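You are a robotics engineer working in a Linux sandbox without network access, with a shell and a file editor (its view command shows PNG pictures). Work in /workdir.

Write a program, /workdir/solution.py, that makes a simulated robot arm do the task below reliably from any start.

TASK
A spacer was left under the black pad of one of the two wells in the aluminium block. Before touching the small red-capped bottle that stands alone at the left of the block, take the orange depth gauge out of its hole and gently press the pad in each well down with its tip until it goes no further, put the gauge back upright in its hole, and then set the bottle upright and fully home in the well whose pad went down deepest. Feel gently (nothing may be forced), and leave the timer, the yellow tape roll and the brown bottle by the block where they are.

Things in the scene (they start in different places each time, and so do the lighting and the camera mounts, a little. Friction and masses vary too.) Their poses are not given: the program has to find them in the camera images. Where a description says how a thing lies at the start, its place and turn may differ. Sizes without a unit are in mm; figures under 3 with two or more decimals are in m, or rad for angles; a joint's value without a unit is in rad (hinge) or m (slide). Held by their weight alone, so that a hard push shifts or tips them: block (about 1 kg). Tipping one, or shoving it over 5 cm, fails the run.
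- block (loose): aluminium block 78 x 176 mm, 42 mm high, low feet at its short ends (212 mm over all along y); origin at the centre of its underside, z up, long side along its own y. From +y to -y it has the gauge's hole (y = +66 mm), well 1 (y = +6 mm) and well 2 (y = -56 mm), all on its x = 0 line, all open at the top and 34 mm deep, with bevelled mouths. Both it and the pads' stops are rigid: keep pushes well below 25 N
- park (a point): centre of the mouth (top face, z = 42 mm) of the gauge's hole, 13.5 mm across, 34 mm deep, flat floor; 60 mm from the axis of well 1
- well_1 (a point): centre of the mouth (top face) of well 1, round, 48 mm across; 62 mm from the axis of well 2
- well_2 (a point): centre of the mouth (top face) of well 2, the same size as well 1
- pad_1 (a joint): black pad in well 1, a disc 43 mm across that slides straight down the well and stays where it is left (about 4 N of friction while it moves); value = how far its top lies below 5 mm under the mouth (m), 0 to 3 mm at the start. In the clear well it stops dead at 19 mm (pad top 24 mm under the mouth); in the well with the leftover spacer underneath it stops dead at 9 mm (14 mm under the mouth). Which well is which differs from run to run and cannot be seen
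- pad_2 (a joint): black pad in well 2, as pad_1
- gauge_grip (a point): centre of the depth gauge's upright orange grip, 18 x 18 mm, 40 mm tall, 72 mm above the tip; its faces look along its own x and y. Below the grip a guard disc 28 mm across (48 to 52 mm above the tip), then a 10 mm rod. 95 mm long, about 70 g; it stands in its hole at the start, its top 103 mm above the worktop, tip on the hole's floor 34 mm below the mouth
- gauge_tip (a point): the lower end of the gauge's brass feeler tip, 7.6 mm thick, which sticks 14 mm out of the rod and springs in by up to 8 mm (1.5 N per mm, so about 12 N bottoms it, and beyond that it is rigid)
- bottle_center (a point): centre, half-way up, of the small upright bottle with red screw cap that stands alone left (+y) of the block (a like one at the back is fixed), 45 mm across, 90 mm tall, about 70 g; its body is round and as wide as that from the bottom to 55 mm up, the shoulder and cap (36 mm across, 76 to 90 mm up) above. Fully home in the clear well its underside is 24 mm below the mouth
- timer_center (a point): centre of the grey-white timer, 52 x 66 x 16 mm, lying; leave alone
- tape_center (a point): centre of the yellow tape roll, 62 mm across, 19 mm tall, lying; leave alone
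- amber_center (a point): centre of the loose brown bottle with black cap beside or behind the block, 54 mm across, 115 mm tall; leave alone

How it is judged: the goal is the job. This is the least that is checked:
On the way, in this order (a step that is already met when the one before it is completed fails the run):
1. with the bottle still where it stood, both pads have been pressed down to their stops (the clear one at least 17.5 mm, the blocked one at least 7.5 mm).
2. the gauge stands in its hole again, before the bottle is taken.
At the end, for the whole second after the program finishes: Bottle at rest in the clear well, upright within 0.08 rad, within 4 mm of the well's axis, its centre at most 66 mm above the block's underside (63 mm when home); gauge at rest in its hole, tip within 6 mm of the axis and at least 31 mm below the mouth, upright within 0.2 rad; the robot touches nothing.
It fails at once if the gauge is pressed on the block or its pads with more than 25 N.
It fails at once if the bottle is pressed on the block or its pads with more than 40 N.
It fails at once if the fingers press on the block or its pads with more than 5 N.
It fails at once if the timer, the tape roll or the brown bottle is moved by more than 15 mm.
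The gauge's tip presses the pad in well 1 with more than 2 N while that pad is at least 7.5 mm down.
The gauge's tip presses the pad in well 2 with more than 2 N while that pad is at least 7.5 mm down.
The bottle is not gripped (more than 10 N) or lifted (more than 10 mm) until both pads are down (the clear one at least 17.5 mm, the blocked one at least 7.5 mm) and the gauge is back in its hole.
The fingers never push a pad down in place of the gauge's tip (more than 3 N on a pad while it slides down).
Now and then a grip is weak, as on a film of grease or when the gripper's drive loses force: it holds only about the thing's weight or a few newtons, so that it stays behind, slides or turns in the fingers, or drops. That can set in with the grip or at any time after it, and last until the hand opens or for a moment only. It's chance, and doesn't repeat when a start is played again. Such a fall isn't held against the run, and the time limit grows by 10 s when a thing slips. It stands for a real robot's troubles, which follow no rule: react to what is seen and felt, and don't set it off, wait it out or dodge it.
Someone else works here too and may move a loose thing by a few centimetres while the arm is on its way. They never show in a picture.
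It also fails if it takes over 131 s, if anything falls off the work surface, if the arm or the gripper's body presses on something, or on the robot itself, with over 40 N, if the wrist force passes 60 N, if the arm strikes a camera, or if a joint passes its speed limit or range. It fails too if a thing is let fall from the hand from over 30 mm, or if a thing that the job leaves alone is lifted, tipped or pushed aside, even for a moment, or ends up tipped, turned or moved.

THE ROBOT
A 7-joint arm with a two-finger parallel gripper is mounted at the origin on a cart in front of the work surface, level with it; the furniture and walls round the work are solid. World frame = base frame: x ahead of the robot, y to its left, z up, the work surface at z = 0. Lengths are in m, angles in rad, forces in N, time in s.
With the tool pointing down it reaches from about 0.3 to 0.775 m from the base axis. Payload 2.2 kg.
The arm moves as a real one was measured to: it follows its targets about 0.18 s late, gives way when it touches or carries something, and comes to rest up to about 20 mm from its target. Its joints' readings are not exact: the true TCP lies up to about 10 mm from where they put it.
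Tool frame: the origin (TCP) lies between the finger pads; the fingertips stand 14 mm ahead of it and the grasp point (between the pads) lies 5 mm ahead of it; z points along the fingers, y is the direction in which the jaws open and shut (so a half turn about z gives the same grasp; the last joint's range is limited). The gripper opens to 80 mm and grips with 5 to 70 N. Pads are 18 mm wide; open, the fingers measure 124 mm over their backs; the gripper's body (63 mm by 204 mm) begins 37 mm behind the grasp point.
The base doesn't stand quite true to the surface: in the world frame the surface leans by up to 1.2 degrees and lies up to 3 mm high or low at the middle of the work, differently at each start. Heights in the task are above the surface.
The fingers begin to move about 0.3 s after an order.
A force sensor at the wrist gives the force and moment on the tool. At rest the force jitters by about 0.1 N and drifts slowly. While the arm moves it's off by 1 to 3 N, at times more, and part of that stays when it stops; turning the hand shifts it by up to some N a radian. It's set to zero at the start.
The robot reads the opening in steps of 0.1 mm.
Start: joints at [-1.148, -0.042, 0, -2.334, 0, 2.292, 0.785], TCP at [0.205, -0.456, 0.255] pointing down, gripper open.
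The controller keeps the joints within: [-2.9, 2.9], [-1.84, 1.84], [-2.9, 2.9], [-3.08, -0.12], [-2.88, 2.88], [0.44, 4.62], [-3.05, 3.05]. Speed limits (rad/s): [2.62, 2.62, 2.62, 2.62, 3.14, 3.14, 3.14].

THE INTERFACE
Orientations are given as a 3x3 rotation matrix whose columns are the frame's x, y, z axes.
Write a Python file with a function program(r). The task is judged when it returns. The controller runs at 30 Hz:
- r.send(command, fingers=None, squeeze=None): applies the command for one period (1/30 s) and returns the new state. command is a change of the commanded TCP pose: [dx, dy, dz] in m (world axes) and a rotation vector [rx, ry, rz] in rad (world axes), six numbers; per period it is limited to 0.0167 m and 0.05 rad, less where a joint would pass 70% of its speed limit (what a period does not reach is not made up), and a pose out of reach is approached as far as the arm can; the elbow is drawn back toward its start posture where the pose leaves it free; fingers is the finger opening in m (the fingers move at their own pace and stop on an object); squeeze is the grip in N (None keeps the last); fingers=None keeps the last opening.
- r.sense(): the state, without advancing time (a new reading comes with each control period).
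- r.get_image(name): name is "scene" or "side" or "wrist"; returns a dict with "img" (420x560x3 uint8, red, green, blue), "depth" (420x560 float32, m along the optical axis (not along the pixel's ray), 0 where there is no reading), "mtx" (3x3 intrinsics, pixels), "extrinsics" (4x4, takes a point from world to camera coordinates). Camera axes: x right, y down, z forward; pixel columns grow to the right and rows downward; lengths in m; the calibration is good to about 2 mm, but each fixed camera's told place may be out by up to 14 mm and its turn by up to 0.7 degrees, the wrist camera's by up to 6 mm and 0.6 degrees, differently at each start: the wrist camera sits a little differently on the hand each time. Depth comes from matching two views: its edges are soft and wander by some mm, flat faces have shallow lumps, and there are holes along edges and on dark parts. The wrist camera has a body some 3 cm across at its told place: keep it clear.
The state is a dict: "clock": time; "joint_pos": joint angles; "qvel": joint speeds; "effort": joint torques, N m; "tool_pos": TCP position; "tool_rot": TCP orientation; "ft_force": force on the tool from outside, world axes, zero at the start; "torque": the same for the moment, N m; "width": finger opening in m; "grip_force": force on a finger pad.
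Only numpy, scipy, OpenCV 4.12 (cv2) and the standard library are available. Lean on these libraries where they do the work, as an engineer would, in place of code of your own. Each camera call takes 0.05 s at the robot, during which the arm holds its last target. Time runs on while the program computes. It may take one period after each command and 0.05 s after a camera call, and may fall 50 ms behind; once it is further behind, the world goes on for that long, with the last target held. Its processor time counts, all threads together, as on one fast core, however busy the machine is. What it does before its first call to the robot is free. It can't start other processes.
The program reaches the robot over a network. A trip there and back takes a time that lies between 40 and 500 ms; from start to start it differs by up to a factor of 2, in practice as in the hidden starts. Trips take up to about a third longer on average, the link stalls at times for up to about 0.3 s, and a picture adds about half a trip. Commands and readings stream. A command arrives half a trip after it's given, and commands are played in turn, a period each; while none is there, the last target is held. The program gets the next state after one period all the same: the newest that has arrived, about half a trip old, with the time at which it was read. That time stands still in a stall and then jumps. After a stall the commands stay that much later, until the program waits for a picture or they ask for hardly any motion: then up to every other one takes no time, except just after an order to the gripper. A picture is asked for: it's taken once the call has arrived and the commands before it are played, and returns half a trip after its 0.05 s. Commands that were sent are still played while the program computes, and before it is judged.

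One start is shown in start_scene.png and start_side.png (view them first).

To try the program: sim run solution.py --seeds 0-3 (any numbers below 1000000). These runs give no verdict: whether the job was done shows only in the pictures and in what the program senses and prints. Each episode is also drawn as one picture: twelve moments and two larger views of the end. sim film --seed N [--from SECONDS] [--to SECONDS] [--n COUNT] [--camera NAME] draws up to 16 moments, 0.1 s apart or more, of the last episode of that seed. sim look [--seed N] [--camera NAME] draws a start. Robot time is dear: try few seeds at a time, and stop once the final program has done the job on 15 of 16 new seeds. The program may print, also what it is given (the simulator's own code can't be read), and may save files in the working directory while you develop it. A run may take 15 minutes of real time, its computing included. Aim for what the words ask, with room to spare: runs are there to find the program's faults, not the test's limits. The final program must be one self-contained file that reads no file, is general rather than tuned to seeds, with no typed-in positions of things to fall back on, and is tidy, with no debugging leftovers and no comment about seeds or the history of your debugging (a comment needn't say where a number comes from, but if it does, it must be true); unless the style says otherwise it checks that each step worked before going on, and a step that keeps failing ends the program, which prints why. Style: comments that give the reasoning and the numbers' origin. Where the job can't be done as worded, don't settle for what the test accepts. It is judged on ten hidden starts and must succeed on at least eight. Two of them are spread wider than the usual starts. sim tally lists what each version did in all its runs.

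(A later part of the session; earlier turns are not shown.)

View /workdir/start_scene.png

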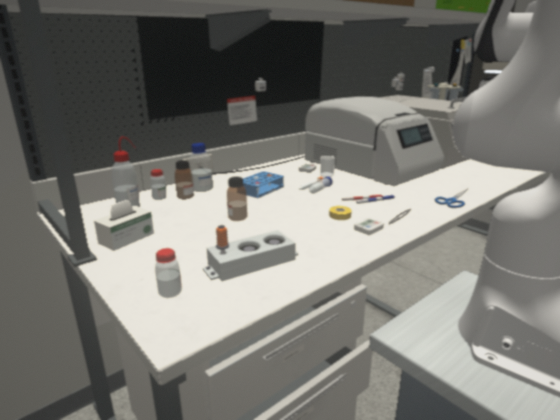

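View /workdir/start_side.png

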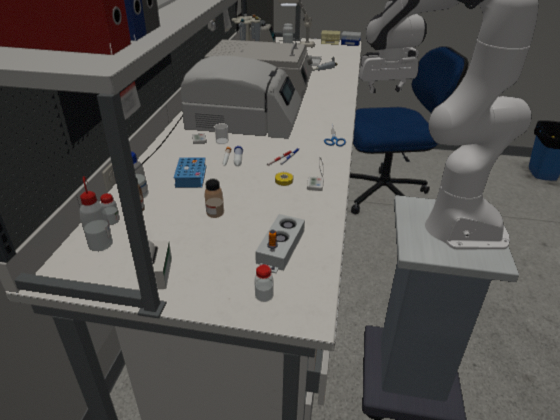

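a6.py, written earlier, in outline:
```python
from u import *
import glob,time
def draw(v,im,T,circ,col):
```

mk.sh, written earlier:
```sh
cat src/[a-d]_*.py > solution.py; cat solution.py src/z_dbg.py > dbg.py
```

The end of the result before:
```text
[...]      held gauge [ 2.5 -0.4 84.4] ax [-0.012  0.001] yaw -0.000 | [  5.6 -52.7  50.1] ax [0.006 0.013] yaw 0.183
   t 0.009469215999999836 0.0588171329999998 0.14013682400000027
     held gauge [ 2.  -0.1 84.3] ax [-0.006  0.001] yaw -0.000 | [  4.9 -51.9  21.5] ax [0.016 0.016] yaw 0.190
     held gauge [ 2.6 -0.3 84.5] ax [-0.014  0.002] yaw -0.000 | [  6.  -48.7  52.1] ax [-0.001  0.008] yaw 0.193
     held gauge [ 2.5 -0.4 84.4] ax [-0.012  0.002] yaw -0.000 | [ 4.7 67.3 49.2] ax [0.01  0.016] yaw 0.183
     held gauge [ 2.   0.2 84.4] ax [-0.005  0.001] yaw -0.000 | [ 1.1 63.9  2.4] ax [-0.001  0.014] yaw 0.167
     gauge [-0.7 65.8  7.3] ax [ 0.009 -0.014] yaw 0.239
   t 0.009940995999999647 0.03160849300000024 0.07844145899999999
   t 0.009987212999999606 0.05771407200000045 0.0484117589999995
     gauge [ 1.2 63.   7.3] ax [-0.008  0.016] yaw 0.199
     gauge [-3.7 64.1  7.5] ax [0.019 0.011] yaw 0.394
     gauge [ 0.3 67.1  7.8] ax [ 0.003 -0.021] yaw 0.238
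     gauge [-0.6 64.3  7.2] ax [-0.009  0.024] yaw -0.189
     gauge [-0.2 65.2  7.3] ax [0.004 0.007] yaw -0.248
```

```bash
cd /workdir; sh mk.sh; sim run dbg.py --seeds 1; sim run dbg.py --seeds 4-8
```

```text
seed 1: ran (69.6 s, 2.86 s of it while the program computed)
  peaks (forces smoothed over 0.04 s; joint_speed as a share of its limit): {'wrist_N': 12.09, 'joint_speed': 0.36}
  printed:
          4.8 spot gauge [-1.5 65.8  7.4] ax [0.01 0.   1.  ] yaw 0.76
          4.8 spot bottle [132.8 125.3  -0.7] ax [ 0.01 -0.    1.  ] yaw -0.35
          7.4 spot gauge [ 0.1 66.5  7.4] ax [-0.01 -0.    1.  ] yaw 1.35
     15.2 s  holding the gauge
          17.3 over [-1.3 -1.7  9.8] hand [ 0.4 -0.9 83.2] ax [ 0.  0. -1.] yaw -0.00 yaw 0.13 w 17.8 trip 0.49
     23.5 s  well 1: 8.5 N, pad felt 25.2 mm and seen 23.7 mm down
          25.5 over [ 1.2 -1.1  9.2] hand [ 0.4 -0.8 83.1] ax [ 0.  0. -1.] yaw -0.00 yaw 0.13 w 17.8 trip 0.49
     30.9 s  well 2: 8.4 N, pad felt 14.9 mm and seen 13.7 mm down
          35.9 over [ 0.  -1.3  8.4] hand [ 0.3 -0.9 83.1] ax [ 0.  0. -1.] yaw -0.00 yaw 0.13 w 17.8 trip 0.53
          44.9 spot gauge [ 1.4 66.5  7.4] ax [-0.   -0.01  1.  ] yaw -0.26
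     44.9 s  the gauge is back in its hole
          47.3 spot bottle [134.9 120.5  -2.3] ax [ 0.02 -0.    1.  ] yaw -0.35
     55.4 s  holding the bottle
          60.0 over [0.2 1.2 7.8] hand [-1.9 -0.1 90.2] ax [ 0.03 -0.   -1.  ] yaw 0.00 yaw -0.26 w 33.6 trip 0.51
          67.8 spot bottle [-0.3  4.6 17.3] ax [ 0.02 -0.01  1.  ] yaw -0.34
     67.8 s  done: the bottle is home in well 1
          peaks [[2.8, 1.3, 10.4], [3.6, 1.2, 10.2], [1.7, 1.7, 10.2], [2.2, 1.8, 12.8]]
          d/r68369.pkl block ['[435.   96.8   5.6] ax [-0.    0.01  1.  ] yaw 0.35']
seed 1 drawn, picture: /workdir/pics/film_9_1.png
1 run
seed 4: ran (2.84 s)
  peaks (forces smoothed over 0.04 s; joint_speed as a share of its limit): {'wrist_N': 0.06, 'joint_speed': 0.0}
  printed:
      1.4 s  stopped: the gauge is nowhere to be seen
          peaks []
          d/r66923.pkl block []
seed 5: stopped at 141.01 s: out of time (141.01 s, 5.43 s of it while the program computed)
  peaks (forces smoothed over 0.04 s; joint_speed as a share of its limit): {'wrist_N': 9.72, 'joint_speed': 0.35}
  printed:
    Traceback (most recent call last):
      File "/workdir/dbg.py", line 1169, in program
        try:_prog(r)
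            ~~~~~^^^
      File "/workdir/dbg.py", line 1135, in program
        job.run()
        ~~~~~~~^^
      File "/workdir/dbg.py", line 1124, in run
        self.persist(Bottle, self.seat_bottle)
        ~~~~~~~~~~~~^^^^^^^^^^^^^^^^^^^^^^^^^^
      File "/workdir/dbg.py", line 1070, in persist
        if attempt():
           ~~~~~~~^^
      File "/workdir/dbg.py", line 1108, in seat_bottle
        self.insert(mouth, WELL_RADIUS, CLEAR_DEPTH)
        ~~~~~~~~~~~^^^^^^^^^^^^^^^^^^^^^^^^^^^^^^^^^
      File "/workdir/dbg.py", line 1038, in insert
        self.look()
        ~~~~~~~~~^^
      File "/workdir/dbg.py", line 1154, in look
        try: lk(j)
             ~~^^^
      File "/workdir/dbg.py", line 751, in look
        picture = self.arm.picture("wrist")
      File "/workdir/dbg.py", line 1151, in pic
        v=pc(a,n);I.append(dict(v,s=a.state,n=n));return v
      File "/workdir/dbg.py", line 563, in picture
        before, picture = self.clock, self.robot.get_image(name)
                                      ~~~~~~~~~~~~~~~~~~~~^^^^^^
    Over: ended
    
    During handling of the above exception, another exception occurred:
    
    Traceback (most recent call last):
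      File "/workdir/dbg.py", line 1173, in program
        n='d/r%d.pkl'%(I[1]['extrinsics'].sum()*1e6%100000);print('     ',n,'block',[ps(v['block']) for v in I if v.get('block') is not None][:1]);pickle.dump((L,I),open(n,'wb'))
                                                                                                                                                   ~~~~~~~~~~~^^^^^^^^^^^^^^^^^^^^
    OSError: [Errno 27] File too large
          5.1 spot gauge [-3.7 69.4  7.4] ax [ 0.01 -0.05  1.  ] yaw -0.01
          5.1 spot bottle False
          7.8 spot gauge [ 0.3 66.6  7.5] ax [ 0.   -0.01  1.  ] yaw 1.48
     16.5 s  holding the gauge
          18.6 over [ 2.4 -3.9  7.7] hand [-0.3 -0.3 81.5] ax [-0.01  0.   -1.  ] yaw 0.00 yaw -0.21 w 17.8 trip 0.50
     23.8 s  well 1: 8.0 N, pad felt 15.0 mm and seen 13.7 mm down
          25.9 over [ 4.4 -2.5  7.7] hand [-0.6 -0.5 81.5] ax [-0.01  0.   -1.  ] yaw -0.00 yaw -0.21 w 17.8 trip 0.51
     32.3 s  well 2: 8.3 N, pad felt 25.0 mm and seen 23.6 mm down
          36.2 over [-0.3 -0.3  8.2] hand [-0.5 -0.5 81.5] ax [-0.01  0.   -1.  ] yaw -0.00 yaw -0.21 w 17.8 trip 0.55
          45.2 spot gauge [ 1.  67.3  7.5] ax [-0.    0.01  1.  ] yaw -0.12
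     45.2 s  the gauge is back in its hole
          48.9 spot bottle [-229.6  191.2   -0.6] ax [-0.01 -0.01  1.  ] yaw 0.13
          51.3 spot bottle [-234.1  190.6   -2.8] ax [-0.01  0.01  1.  ] yaw 0.13
     58.4 s  holding the bottle
          67.0 over [ 0.3 -0.5  8. ] hand [-2.  -3.1 90.1] ax [ 0.01  0.01 -1.  ] yaw -0.00 yaw 0.01 w 33.5 trip 0.57
     70.7 s  the bottle stopped 20 mm short
     72.4 s  the bottle has slid 4 mm and turned 0.01 rad
          76.3 over [-1.   0.1  8.3] hand [-0.8 -4.6 92.2] ax [-0.01  0.01 -1.  ] yaw -0.00 yaw 0.01 w 33.2 trip 0.54
     80.1 s  the bottle stopped 19 mm short
          83.7 over [-0.9 -0.6  7.1] hand [-4.8 -4.6 92.2] ax [ 0.03  0.01 -1.  ] yaw -0.00 yaw 0.00 w 33.2 trip 0.54
     87.6 s  the bottle stopped 19 mm short
     89.5 s  the bottle does not go in
          94.1 over [ 0.3 -0.3  8.1] hand [-7.7 -4.6 92.3] ax [ 0.07  0.01 -1.  ] yaw -0.00 yaw -0.00 w 33.2 trip 0.51
     97.9 s  the bottle stopped 19 mm short
          101.6 over [-1.2 -0.6  6.9] hand [-9.4 -4.6 92.4] ax [ 0.09  0.01 -1.  ] yaw -0.00 yaw -0.00 w 33.2 trip 0.54
    105.4 s  the bottle stopped 19 mm short
          108.9 over [ 0.4 -0.3  7.4] hand [-10.   -4.7  92.4] ax [ 0.1   0.01 -0.99] yaw 0.00 yaw -0.00 w 33.2 trip 0.54
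    112.7 s  the bottle stopped 20 mm short
    114.6 s  the bottle does not go in
          119.7 over [-1.2 -0.3  8.1] hand [-11.9  -4.5  92.3] ax [ 0.14  0.01 -0.99] yaw -0.00 yaw -0.00 w 33.2 trip 0.58
    123.5 s  the bottle stopped 19 mm short
          127.0 over [ 0.3 -0.2  7.4] hand [-12.6  -4.7  92.4] ax [ 0.15  0.01 -0.99] yaw -0.00 yaw -0.00 w 33.2 trip 0.54
    130.9 s  the bottle stopped 20 mm short
          135.7 over [-0.9 -0.6  7.9] hand [-15.1  -4.5  92. ] ax [ 0.2   0.01 -0.98] yaw -0.00 yaw -0.00 w 33.2 trip 0.55
    139.4 s  the bottle stopped 20 mm short
          peaks [[2.3, 1.2, 9.8], [2.9, 1.9, 10.4], [2.3, 2.3, 9.8], [0.7, 1.0, 9.4], [1.4, 1.5, 9.9], [0.8, 1.4, 9.7], [0.9, 1.2, 10.0], [0.9, 1.4, 9.7], [1.6, 0.8, 8.9], [1.4, 1.6, 9.6], [1.3, 1.1, 9.9], [0.8, 0.6, 9.4]]
          d/r74744.pkl block ['[616.5  33.    3.9] ax [-0.02 -0.    1.  ] yaw -0.16']
seed 6: stopped at 151.01 s: out of time (151.01 s, 5.71 s of it while the program computed)
  peaks (forces smoothed over 0.04 s; joint_speed as a share of its limit): {'wrist_N': 10.52, 'joint_speed': 0.32}
  printed:
    Traceback (most recent call last):
      File "/workdir/dbg.py", line 1169, in program
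        try:_prog(r)
            ~~~~~^^^
      File "/workdir/dbg.py", line 1135, in program
        job.run()
        ~~~~~~~^^
      File "/workdir/dbg.py", line 1124, in run
        self.persist(Bottle, self.seat_bottle)
        ~~~~~~~~~~~~^^^^^^^^^^^^^^^^^^^^^^^^^^
      File "/workdir/dbg.py", line 1070, in persist
        if attempt():
           ~~~~~~~^^
      File "/workdir/dbg.py", line 1108, in seat_bottle
        self.insert(mouth, WELL_RADIUS, CLEAR_DEPTH)
        ~~~~~~~~~~~^^^^^^^^^^^^^^^^^^^^^^^^^^^^^^^^^
      File "/workdir/dbg.py", line 1028, in insert
        start = self.bring_over(mouth, self.plan_yaw(mouth - depth * Z), 0.0015)
      File "/workdir/dbg.py", line 1163, in over
        g=bo(j,m,y,t);print('      %.1f over'%j.arm.clock,((j.foot()-m)*1e3).round(1),'hand',ps(j.in_hand),'yaw %.2f w %.1f trip %.2f'%(y,j.arm.state['width']*1e3,j.arm.trip));return g
      File "/workdir/dbg.py", line 993, in bring_over
        self.arm.align(goal, self.in_hand[:3, 3], tolerance)
        ~~~~~~~~~~~~~~^^^^^^^^^^^^^^^^^^^^^^^^^^^^^^^^^^^^^^
      File "/workdir/dbg.py", line 646, in align
        self.settle()
        ~~~~~~~~~~~^^
      File "/workdir/dbg.py", line 613, in settle
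        self.wait(2, lambda: self.clock > done and norm(J[:3] @ self.state["qvel"]) < 0.003)
        ~~~~~~~~~^^^^^^^^^^^^^^^^^^^^^^^^^^^^^^^^^^^^^^^^^^^^^^^^^^^^^^^^^^^^^^^^^^^^^^^^^^^
      File "/workdir/dbg.py", line 606, in wait
        self.step(self.wanted)
        ~~~~~~~~~^^^^^^^^^^^^^
      File "/workdir/dbg.py", line 1147, in step
        try: st(a,w,**k)
             ~~^^^^^^^^^
      File "/workdir/dbg.py", line 599, in step
        self.read(self.robot.send(change, **gripper))
                  ~~~~~~~~~~~~~~~^^^^^^^^^^^^^^^^^^^
    Over: ended
    
    During handling of the above exception, another exception occurred:
    
    Traceback (most recent call last):
      File "/workdir/dbg.py", line 1173, in program
        n='d/r%d.pkl'%(I[1]['extrinsics'].sum()*1e6%100000);print('     ',n,'block',[ps(v['block']) for v in I if v.get('block') is not None][:1]);pickle.dump((L,I),open(n,'wb'))
                                                                                                                                                   ~~~~~~~~~~~^^^^^^^^^^^^^^^^^^^^
    OSError: [Errno 27] File too large
          4.8 spot gauge [ 0.3 65.8  7.4] ax [-0.01 -0.01  1.  ] yaw -0.36
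          4.8 spot bottle False
          7.4 spot gauge [ 0.1 67.6  7.5] ax [-0.   -0.02  1.  ] yaw 1.31
     17.1 s  holding the gauge
          19.2 over [ 1.3 -1.1  7.6] hand [-0.6  0.4 82.4] ax [ 0.02  0.   -1.  ] yaw -0.00 yaw -0.31 w 18.0 trip 0.53
     24.7 s  well 1: 8.1 N, pad felt 18.3 mm and seen 13.7 mm down
          26.9 over [-1.7 -1.9  8.8] hand [-1.7  0.3 78.7] ax [ 0.04  0.   -1.  ] yaw -0.00 yaw -0.31 w 17.8 trip 0.53
     32.9 s  well 2: 8.5 N, pad felt 24.9 mm and seen 23.7 mm down
          39.2 over [-1.  -0.9  7.9] hand [-1.6  0.4 78.6] ax [ 0.04  0.   -1.  ] yaw -0.00 yaw -0.31 w 17.8 trip 0.52
          47.9 spot gauge [ 2.2 66.5  7.5] ax [-0.01 -0.01  1.  ] yaw 1.31
     47.9 s  the gauge is back in its hole
          52.1 spot bottle [-114.6  440.6    5.2] ax [-0.02 -0.03  1.  ] yaw 0.05
          54.4 spot bottle [-120.3  439.     3.5] ax [ 0.01 -0.03  1.  ] yaw 0.05
     63.0 s  holding the bottle
     69.0 s  the bottle has slid 4 mm and turned 0.04 rad
          71.8 over [0.4 0.7 7.7] hand [-1.3 -4.7 92.4] ax [-0.02  0.01 -1.  ] yaw 0.00 yaw -0.00 w 32.8 trip 0.52
     75.6 s  the bottle stopped 20 mm short
          79.0 over [1.2 0.4 7.6] hand [-1.4 -4.7 92.4] ax [-0.02  0.01 -1.  ] yaw 0.00 yaw -0.01 w 32.8 trip 0.53
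     82.8 s  the bottle stopped 20 mm short
          86.3 over [-1.   0.8  8.1] hand [-1.7 -4.7 92.3] ax [-0.01  0.01 -1.  ] yaw -0.00 yaw -0.01 w 32.8 trip 0.50
     90.0 s  the bottle stopped 20 mm short
     91.8 s  the bottle does not go in
          96.6 over [-0.7  0.2  8.6] hand [-1.4 -4.7 92.3] ax [-0.02  0.01 -1.  ] yaw 0.00 yaw -0.01 w 32.8 trip 0.50
    100.2 s  the bottle stopped 19 mm short
          103.6 over [0.8 1.  7.5] hand [-1.5 -4.7 92.4] ax [-0.01  0.01 -1.  ] yaw -0.00 yaw -0.01 w 32.8 trip 0.49
    107.3 s  the bottle stopped 20 mm short
          111.8 over [-0.7  0.4  8.1] hand [-1.6 -4.7 92.3] ax [-0.01  0.01 -1.  ] yaw -0.00 yaw -0.01 w 32.8 trip 0.48
    115.4 s  the bottle stopped 20 mm short
    117.2 s  the bottle does not go in
          122.0 over [-0.6  0.3  8.4] hand [-1.8 -4.7 92.4] ax [-0.01  0.01 -1.  ] yaw -0.00 yaw -0.01 w 32.8 trip 0.50
    125.8 s  the bottle stopped 20 mm short
          131.2 over [0.  0.6 7.9] hand [-1.8 -4.7 92.3] ax [-0.01  0.01 -1.  ] yaw -0.00 yaw -0.01 w 32.8 trip 0.51
    135.1 s  the bottle stopped 20 mm short
          140.6 over [-0.5  0.6  8.2] hand [-1.7 -4.7 92.3] ax [-0.01  0.01 -1.  ] yaw -0.00 yaw -0.01 w 32.8 trip 0.53
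    144.3 s  the bottle stopped 19 mm short
    146.1 s  the bottle does not go in
          peaks [[2.9, 1.4, 10.3], [3.5, 1.6, 10.3], [1.6, 2.3, 9.8], [1.6, 0.7, 11.2], [1.0, 0.5, 10.6], [1.4, 0.9, 9.6], [1.7, 1.1, 9.8], [2.0, 1.8, 10.7], [0.9, 0.6, 10.5], [2.1, 1.3, 10.3], [1.0, 0.6, 10.3], [2.3, 0.8, 10.7]]
          d/r75826.pkl block ['[510.  -47.4   6.3] ax [-0.    0.01  1.  ] yaw -0.06']
seed 7: ran (72.05 s, 2.91 s of it while the program computed)
  peaks (forces smoothed over 0.04 s; joint_speed as a share of its limit): {'wrist_N': 11.67, 'joint_speed': 0.28}
  printed:
          5.7 spot gauge [ 3.2 67.6  7.4] ax [-0.02 -0.02  1.  ] yaw -0.30
          5.7 spot bottle [ -8.6 174.   -0.8] ax [0.02 0.01 1.  ] yaw 0.10
          8.4 spot gauge [ 0.  66.3  7.4] ax [ 0. -0.  1.] yaw 1.31
     17.1 s  holding the gauge
          19.2 over [ 3.2 -4.1  7.3] hand [-1.4 -0.6 81.1] ax [ 0.01  0.   -1.  ] yaw -0.00 yaw -0.38 w 17.8 trip 0.52
     24.6 s  well 1: 8.1 N, pad felt 14.7 mm and seen 13.7 mm down
          26.7 over [ 5.3 -2.5  7.3] hand [-1.3 -0.7 81.1] ax [ 0.01  0.   -1.  ] yaw -0.00 yaw -0.38 w 17.8 trip 0.52
     33.1 s  well 2: 8.4 N, pad felt 25.0 mm and seen 23.7 mm down
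          37.0 over [-0.6  0.6  8.1] hand [-1.1 -0.7 81.1] ax [ 0.01  0.   -1.  ] yaw -0.00 yaw -0.38 w 17.8 trip 0.52
          45.9 spot gauge [ 2.4 66.7  7.5] ax [-0.01 -0.02  1.  ] yaw 1.30
     45.9 s  the gauge is back in its hole
          48.5 spot bottle [ -8.7 176.6  -0.1] ax [ 0.02 -0.01  1.  ] yaw 0.12
     55.8 s  holding the bottle
          62.2 over [0.1 0.7 7.9] hand [-1.8 -1.4 89. ] ax [ 0.02  0.01 -1.  ] yaw -0.00 yaw -0.26 w 33.6 trip 0.55
          70.3 spot bottle [  0.3 -56.   17.3] ax [ 0.02 -0.01  1.  ] yaw 0.12
     70.3 s  done: the bottle is home in well 2
          peaks [[2.8, 1.6, 9.8], [3.1, 1.5, 10.0], [1.5, 1.3, 8.9], [2.6, 1.2, 12.1]]
          d/r25864.pkl block ['[577.6 156.1   7.6] ax [-0.03 -0.    1.  ] yaw -0.10']
seed 8: ran (3.99 s)
  peaks (forces smoothed over 0.04 s; joint_speed as a share of its limit): {'wrist_N': 0.04, 'joint_speed': 0.0}
  printed:
      2.4 s  stopped: the gauge is nowhere to be seen
          peaks []
          d/r79917.pkl block []
seed 5 drawn, picture: /workdir/pics/film_14_5.png
seed 6 drawn, picture: /workdir/pics/film_14_6.png
seed 7 drawn, picture: /workdir/pics/film_14_7.png
5 run
```

```bash
cd /workdir; python3 - <<'E'
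from a6 import *
S=[]
for f in (66923,79917,25864):
    L,I=pickle.load(open('d/r%d.pkl'%f,'rb'))
    for p in I[1:3]:
        if p['n']=='wrist':continue
        v=View(p,np.linalg.inv(p['extrinsics']));h,s,val=v.hsv
        k=(h>=6)&(h<=20)&(s>110)&(val>35)&v.valid&(norm(v.points[...,:2])<.8)&(v.height>.03)&(v.height<.13)
        n,lab=cv2.connectedComponents(k.astype(np.uint8))
        for i in range(1,n):
            m=lab==i
            if m.sum()>4:print(f,p['n'],m.sum(),np.median(v.points[m],0),[np.percentile(c[m],[10,50,90]) for c in v.hsv])
        S.append(p['img'][...,::-1])
cv2.imwrite('w.png',np.vstack([np.hstack(S[:2]),np.hstack(S[2:4])]))
E
ls -la d; wc -l solution.py
```

View /workdir/w.png

View /workdir/pics/film_14_6.png

```text
66923 side 49 [0.519  0.1319 0.0784] [array([ 8.,  9., 11.]), array([115.4, 123. , 156.2]), array([ 91.,  93., 127.])]
66923 scene 76 [0.5065 0.1392 0.0916] [array([8., 8., 9.]), array([115., 121., 150.]), array([101.5, 105. , 150. ])]
79917 side 57 [0.4415 0.0791 0.0924] [array([11., 11., 12.]), array([115. , 129. , 162.4]), array([ 94. , 101. , 134.4])]
79917 scene 93 [0.4524 0.0792 0.0898] [array([11., 11., 11.]), array([117. , 130. , 154.6]), array([121. , 130. , 180.6])]
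25864 side 36 [0.6787 0.0655 0.0902] [array([13., 14., 14.]), array([111. , 113. , 115.5]), array([103., 117., 120.])]
25864 side 6 [0.6671 0.0642 0.076 ] [array([11. , 12. , 12.5]), array([111. , 114.5, 122. ]), array([87. , 90. , 97.5])]
25864 side 111 [0.5724 0.2385 0.0861] [array([12., 13., 15.]), array([145., 235., 246.]), array([ 75.,  84., 137.])]
total 333072
drwxr-xr-x 2 agent agent     4096 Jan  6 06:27 .
drwxr-xr-x 5 agent agent     4096 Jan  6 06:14 ..
-rw-r--r-- 1 agent agent  4941208 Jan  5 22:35 p0_8508602.pkl
-rw-r--r-- 1 agent agent 25792339 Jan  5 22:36 p1.pkl
-rw-r--r-- 1 agent agent 36844333 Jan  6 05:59 p2.pkl
-rw-r--r-- 1 agent agent  7819621 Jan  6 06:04 p3_304.pkl
-rw-r--r-- 1 agent agent  7819621 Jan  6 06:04 p3_931.pkl
-rw-r--r-- 1 agent agent 33142385 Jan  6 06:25 r25864.pkl
-rw-r--r-- 1 agent agent  4942374 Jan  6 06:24 r66923.pkl
-rw-r--r-- 1 agent agent 32576691 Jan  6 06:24 r68369.pkl
-rw-r--r-- 1 agent agent 67108864 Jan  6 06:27 r74744.pkl
-rw-r--r-- 1 agent agent 67108864 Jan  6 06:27 r75826.pkl
-rw-r--r-- 1 agent agent  4942374 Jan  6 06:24 r79917.pkl
-rw-r--r-- 1 agent agent 47995973 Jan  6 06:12 r91017.pkl
1137 solution.py
```

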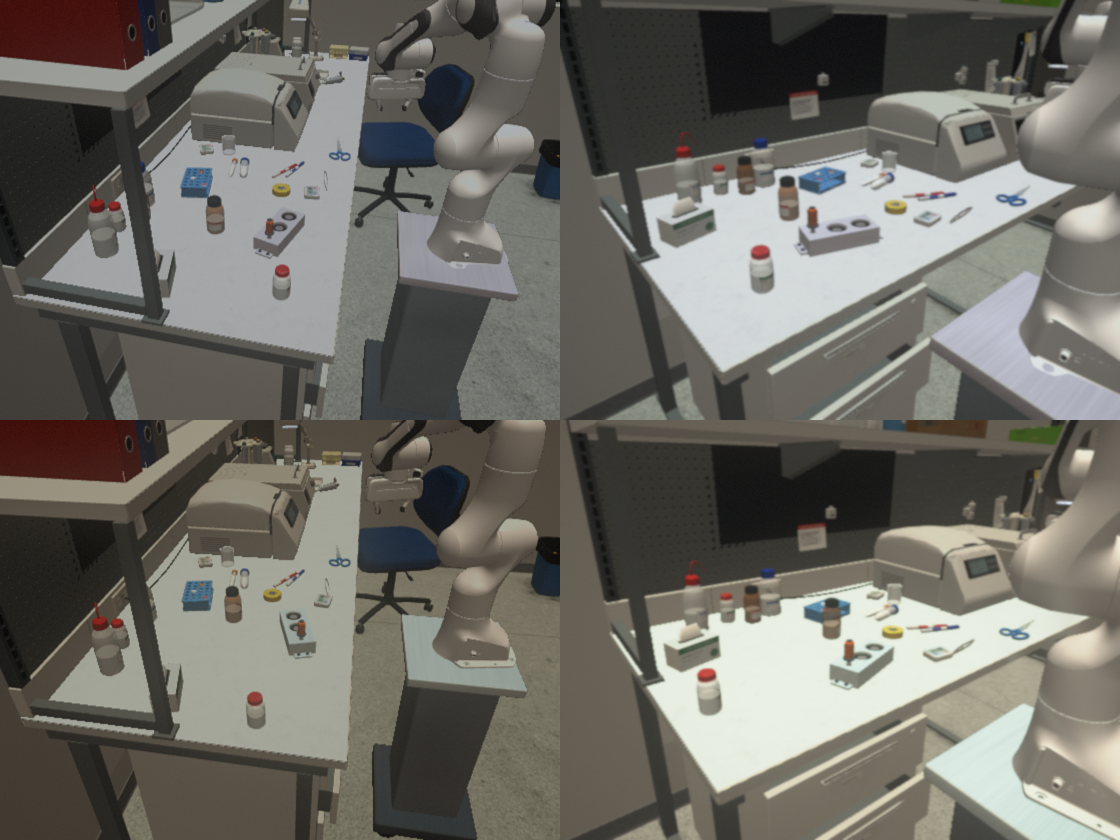

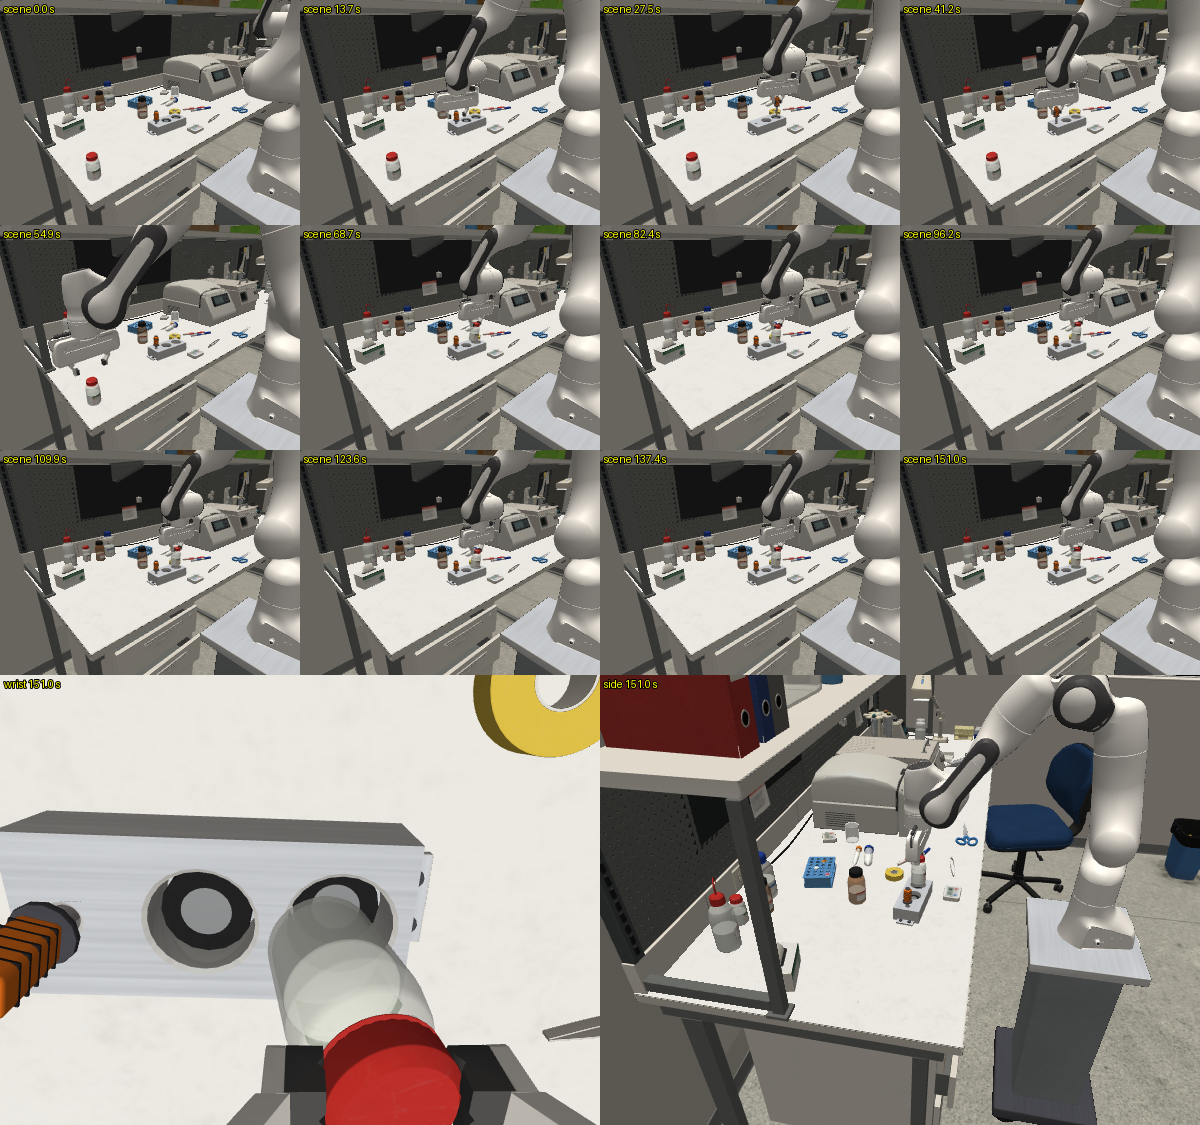

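```bash
cd /workdir; sim film --seed 6 --from 59 --to 70 --n 12 --camera wrist; cp "$(ls -t pics/*.png | head -1)" t.png; python3 - <<'E'
from a6 import *
import pickle
class U(pickle._Unpickler): pass
def load(f):
    u=U(open(f,'rb'))
    try: return u.load()
    except Exception as e:
        st=[x for m in u.metastack+[u.stack] for x in m]
        return st[0],[x for x in st if isinstance(x,dict) and 'img' in x]
for f in (75826,74744,25864,68369):
    L,I=load('d/r%d.pkl'%f);pickle.dump((L,I),open('d/r%d.pkl'%f,'wb'));print(f)
    for p in [p for p in I if p.get('held')=='bottle'][:6]:
        v=View(p,p['cam'],p['tool'],p['s']['width']);P=into(v.tool,loose_points(v,p['block'],v.tool[:3,3],.125));P=thinned(one_per_cell(P[abs(P[:,1])<.04],.001),1200)
        T,sh=fit_shape(Bottle,P,p['in_hand'],np.array([0,0,0,0,0,3]));print(round(p['s']['clock'],1),ps(T),out_of(T,.083*Z)*1e3,round(sh,2),v.width)
    t0=[p for p in I if p.get('held')=='bottle'][0]['s']['clock']
    print([(round(l[2]['clock'],1),round(l[2]['width']*1e3,1),round(l[2]['grip_force'])) for l in L[::6] if t0-4<l[2]['clock']<t0+7])
E
```

View /workdir/t.png

```text
picture: /workdir/pics/part_0_6.png
75826
63.0 [-3.  -2.7 90.3] ax [0.023 0.041] yaw -0.000 [-1.1164  0.6691  7.3744] 1.0 0.033615
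69.0 [ -2.9 -13.6  91.3] ax [0.009 0.177] yaw -0.002 [-2.1302  1.0611  9.5817] 1.0 0.03321
70.6 [ -2.8 -13.6  91.3] ax [0.008 0.175] yaw -0.002 [-2.1301  0.9354  9.5809] 1.0 0.032805
75.5 [ -3.1 -13.8  91.2] ax [0.012 0.177] yaw -0.002 [-2.0975  0.9262  9.5519] 1.0 0.032805
77.3 [ -2.9 -13.8  91.2] ax [0.01  0.178] yaw -0.002 [-2.1111  0.9768  9.5666] 1.0 0.032805
78.9 [ -2.9 -13.6  91.3] ax [0.009 0.175] yaw -0.002 [-2.1024  0.934   9.5594] 1.0 0.032805
[(59.1, 80.1, 0), (59.3, 80.1, 0), (59.5, 80.1, 0), (59.7, 72.4, 0), (60.0, 51.0, 0), (60.1, 33.8, 40), (60.3, 33.6, 40), (60.5, 33.6, 40), (60.7, 33.6, 40), (60.9, 33.6, 40), (61.2, 33.6, 40), (61.4, 33.6, 40), (61.5, 33.6, 40), (61.7, 33.6, 40), (61.9, 33.6, 40), (62.2, 33.6, 40), (63.2, 33.6, 40), (63.4, 33.2, 40), (63.6, 33.2, 40), (63.7, 33.2, 40), (64.0, 33.2, 40), (64.2, 33.2, 40), (64.4, 33.2, 40), (64.6, 33.2, 40), (64.8, 33.2, 40), (65.0, 33.2, 40), (65.2, 33.2, 40), (65.5, 33.2, 40), (65.6, 33.2, 40), (65.8, 33.2, 40), (66.0, 33.2, 40), (66.2, 33.2, 40), (66.4, 33.2, 40), (66.6, 33.2, 40), (66.8, 33.2, 40), (66.9, 33.2, 40), (67.3, 33.2, 40), (67.3, 33.2, 40), (67.6, 33.2, 40), (67.8, 33.2, 40), (68.0, 33.2, 40), (69.1, 33.2, 40), (69.3, 33.2, 40), (69.5, 32.8, 69), (69.7, 32.8, 69)]
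74744
58.4 [-3.2 -8.9 89.6] ax [0.028 0.119] yaw -0.001 [-0.96    0.9648  7.23  ] 1.0 0.03348
62.8 [-3.2 -9.  89.7] ax [0.028 0.121] yaw -0.002 [-0.9514  1.0283  7.2973] 0.77 0.03348
64.7 [-3.1 -9.  89.7] ax [0.026 0.12 ] yaw -0.001 [-0.9944  1.0234  7.281 ] 0.83 0.03348
70.6 [-9.4 -9.4 89.6] ax [0.109 0.125] yaw -0.002 [-0.3256  0.9376  7.7588] 0.81 0.03348
72.4 [ -2.4 -15.5  90.9] ax [0.015 0.202] yaw -0.003 [-1.1573  1.2341  9.6596] 0.82 0.03321
74.0 [ -2.3 -15.7  91. ] ax [0.014 0.206] yaw -0.003 [-1.1646  1.4374  9.7372] 0.86 0.03321
[(54.4, 80.1, 0), (54.6, 80.1, 0), (54.8, 80.1, 0), (55.0, 80.1, 0), (55.2, 68.3, 0), (55.4, 44.4, 0), (55.7, 33.5, 40), (55.9, 33.5, 26), (56.0, 33.5, 26), (56.2, 33.5, 26), (56.4, 33.5, 26), (56.7, 33.5, 26), (56.8, 33.5, 26), (57.0, 33.5, 26), (57.2, 33.5, 26), (57.5, 33.5, 26), (58.4, 33.5, 26), (58.8, 33.5, 26), (58.9, 33.5, 26), (59.1, 33.5, 26), (59.3, 33.5, 26), (59.6, 33.5, 26), (59.7, 33.5, 26), (59.9, 33.5, 26), (60.1, 33.5, 26), (60.3, 33.5, 26), (60.5, 33.5, 26), (60.7, 33.5, 26), (61.0, 33.5, 26), (61.1, 33.5, 26), (61.3, 33.5, 26), (61.5, 33.5, 26), (61.8, 33.5, 26), (62.9, 33.5, 26), (63.2, 33.5, 26), (63.3, 33.5, 26), (63.5, 33.5, 26), (63.7, 33.5, 26), (64.9, 33.5, 26), (65.2, 33.5, 26), (65.3, 33.5, 26)]
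25864
55.7 [-1.9 -2.7 89. ] ax [0.018 0.033] yaw -0.000 [-0.3906  0.0183  6.0284] 1.0 0.033615
59.6 [-1.9 -2.6 89. ] ax [0.019 0.031] yaw -0.000 [-0.4091  0.0117  6.0146] 1.0 0.033615
67.0 [-2.5 -2.6 88.9] ax [0.027 0.031] yaw -0.000 [-0.321   0.0295  6.0142] 1.0 0.033615
[(51.7, 80.1, 0), (51.9, 80.1, 0), (52.1, 80.1, 0), (52.3, 80.1, 0), (52.5, 70.7, 0), (52.6, 62.6, 0), (52.9, 33.6, 39), (53.1, 33.6, 39), (53.3, 33.6, 39), (53.4, 33.6, 39), (53.7, 33.6, 39), (53.8, 33.6, 39), (54.1, 33.6, 39), (54.3, 33.6, 39), (54.5, 33.6, 39), (54.7, 33.6, 39), (54.8, 33.6, 39), (56.0, 33.6, 39), (56.2, 33.6, 39), (56.4, 33.6, 39), (56.6, 33.6, 39), (56.8, 33.6, 39), (57.0, 33.6, 39), (57.2, 33.6, 39), (57.4, 33.6, 39), (57.6, 33.6, 39), (57.8, 33.6, 39), (58.0, 33.6, 39), (58.2, 33.6, 39), (58.4, 33.6, 39), (58.6, 33.6, 39), (59.7, 33.6, 39), (59.9, 33.6, 39), (60.1, 33.6, 39), (60.3, 33.6, 39), (60.5, 33.6, 39), (60.8, 33.6, 39), (61.0, 33.6, 39), (61.1, 33.6, 39), (61.4, 33.6, 39), (61.5, 33.6, 39), (61.8, 33.6, 39), (61.9, 33.6, 39), (62.1, 33.6, 39), (62.3, 33.6, 39), (62.5, 33.6, 39)]
68369
55.4 [-1.8  0.  90.2] ax [ 0.026 -0.004] yaw 0.000 [ 0.3539 -0.3437  7.2727] 1.0 0.033615
58.6 [-1.9  0.2 90.2] ax [ 0.028 -0.007] yaw -0.000 [ 0.4166 -0.3605  7.2265] 0.99 0.033615
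64.6 [-3.7 -0.2 90.1] ax [ 0.051 -0.001] yaw 0.000 [ 0.5161 -0.2981  7.191 ] 1.0 0.033615
[(51.5, 80.1, 0), (51.8, 80.1, 0), (51.9, 80.1, 0), (52.1, 74.5, 0), (52.3, 57.6, 0), (52.5, 36.0, 0), (52.7, 33.6, 40), (52.9, 33.6, 40), (53.1, 33.6, 40), (53.3, 33.6, 40), (53.5, 33.6, 40), (53.7, 33.6, 40), (53.9, 33.6, 40), (54.1, 33.6, 40), (54.3, 33.6, 40), (54.5, 33.6, 40), (55.6, 33.6, 40), (55.8, 33.6, 40), (56.0, 33.6, 40), (56.2, 33.6, 40), (56.4, 33.6, 40), (56.6, 33.6, 40), (56.8, 33.6, 40), (57.0, 33.6, 40), (57.2, 33.6, 40), (57.4, 33.6, 40), (57.6, 33.6, 40), (57.8, 33.6, 40), (58.9, 33.6, 40), (59.1, 33.6, 40), (59.3, 33.6, 40), (59.4, 33.6, 40), (59.7, 33.6, 40), (59.9, 33.6, 40), (60.1, 33.6, 40), (60.3, 33.6, 40), (60.5, 33.6, 40), (60.7, 33.6, 40), (60.9, 33.6, 40), (61.1, 33.6, 40), (61.3, 33.6, 40), (61.4, 33.6, 40), (61.7, 33.6, 40), (61.9, 33.6, 40), (62.1, 33.6, 40), (62.3, 33.6, 40)]
```

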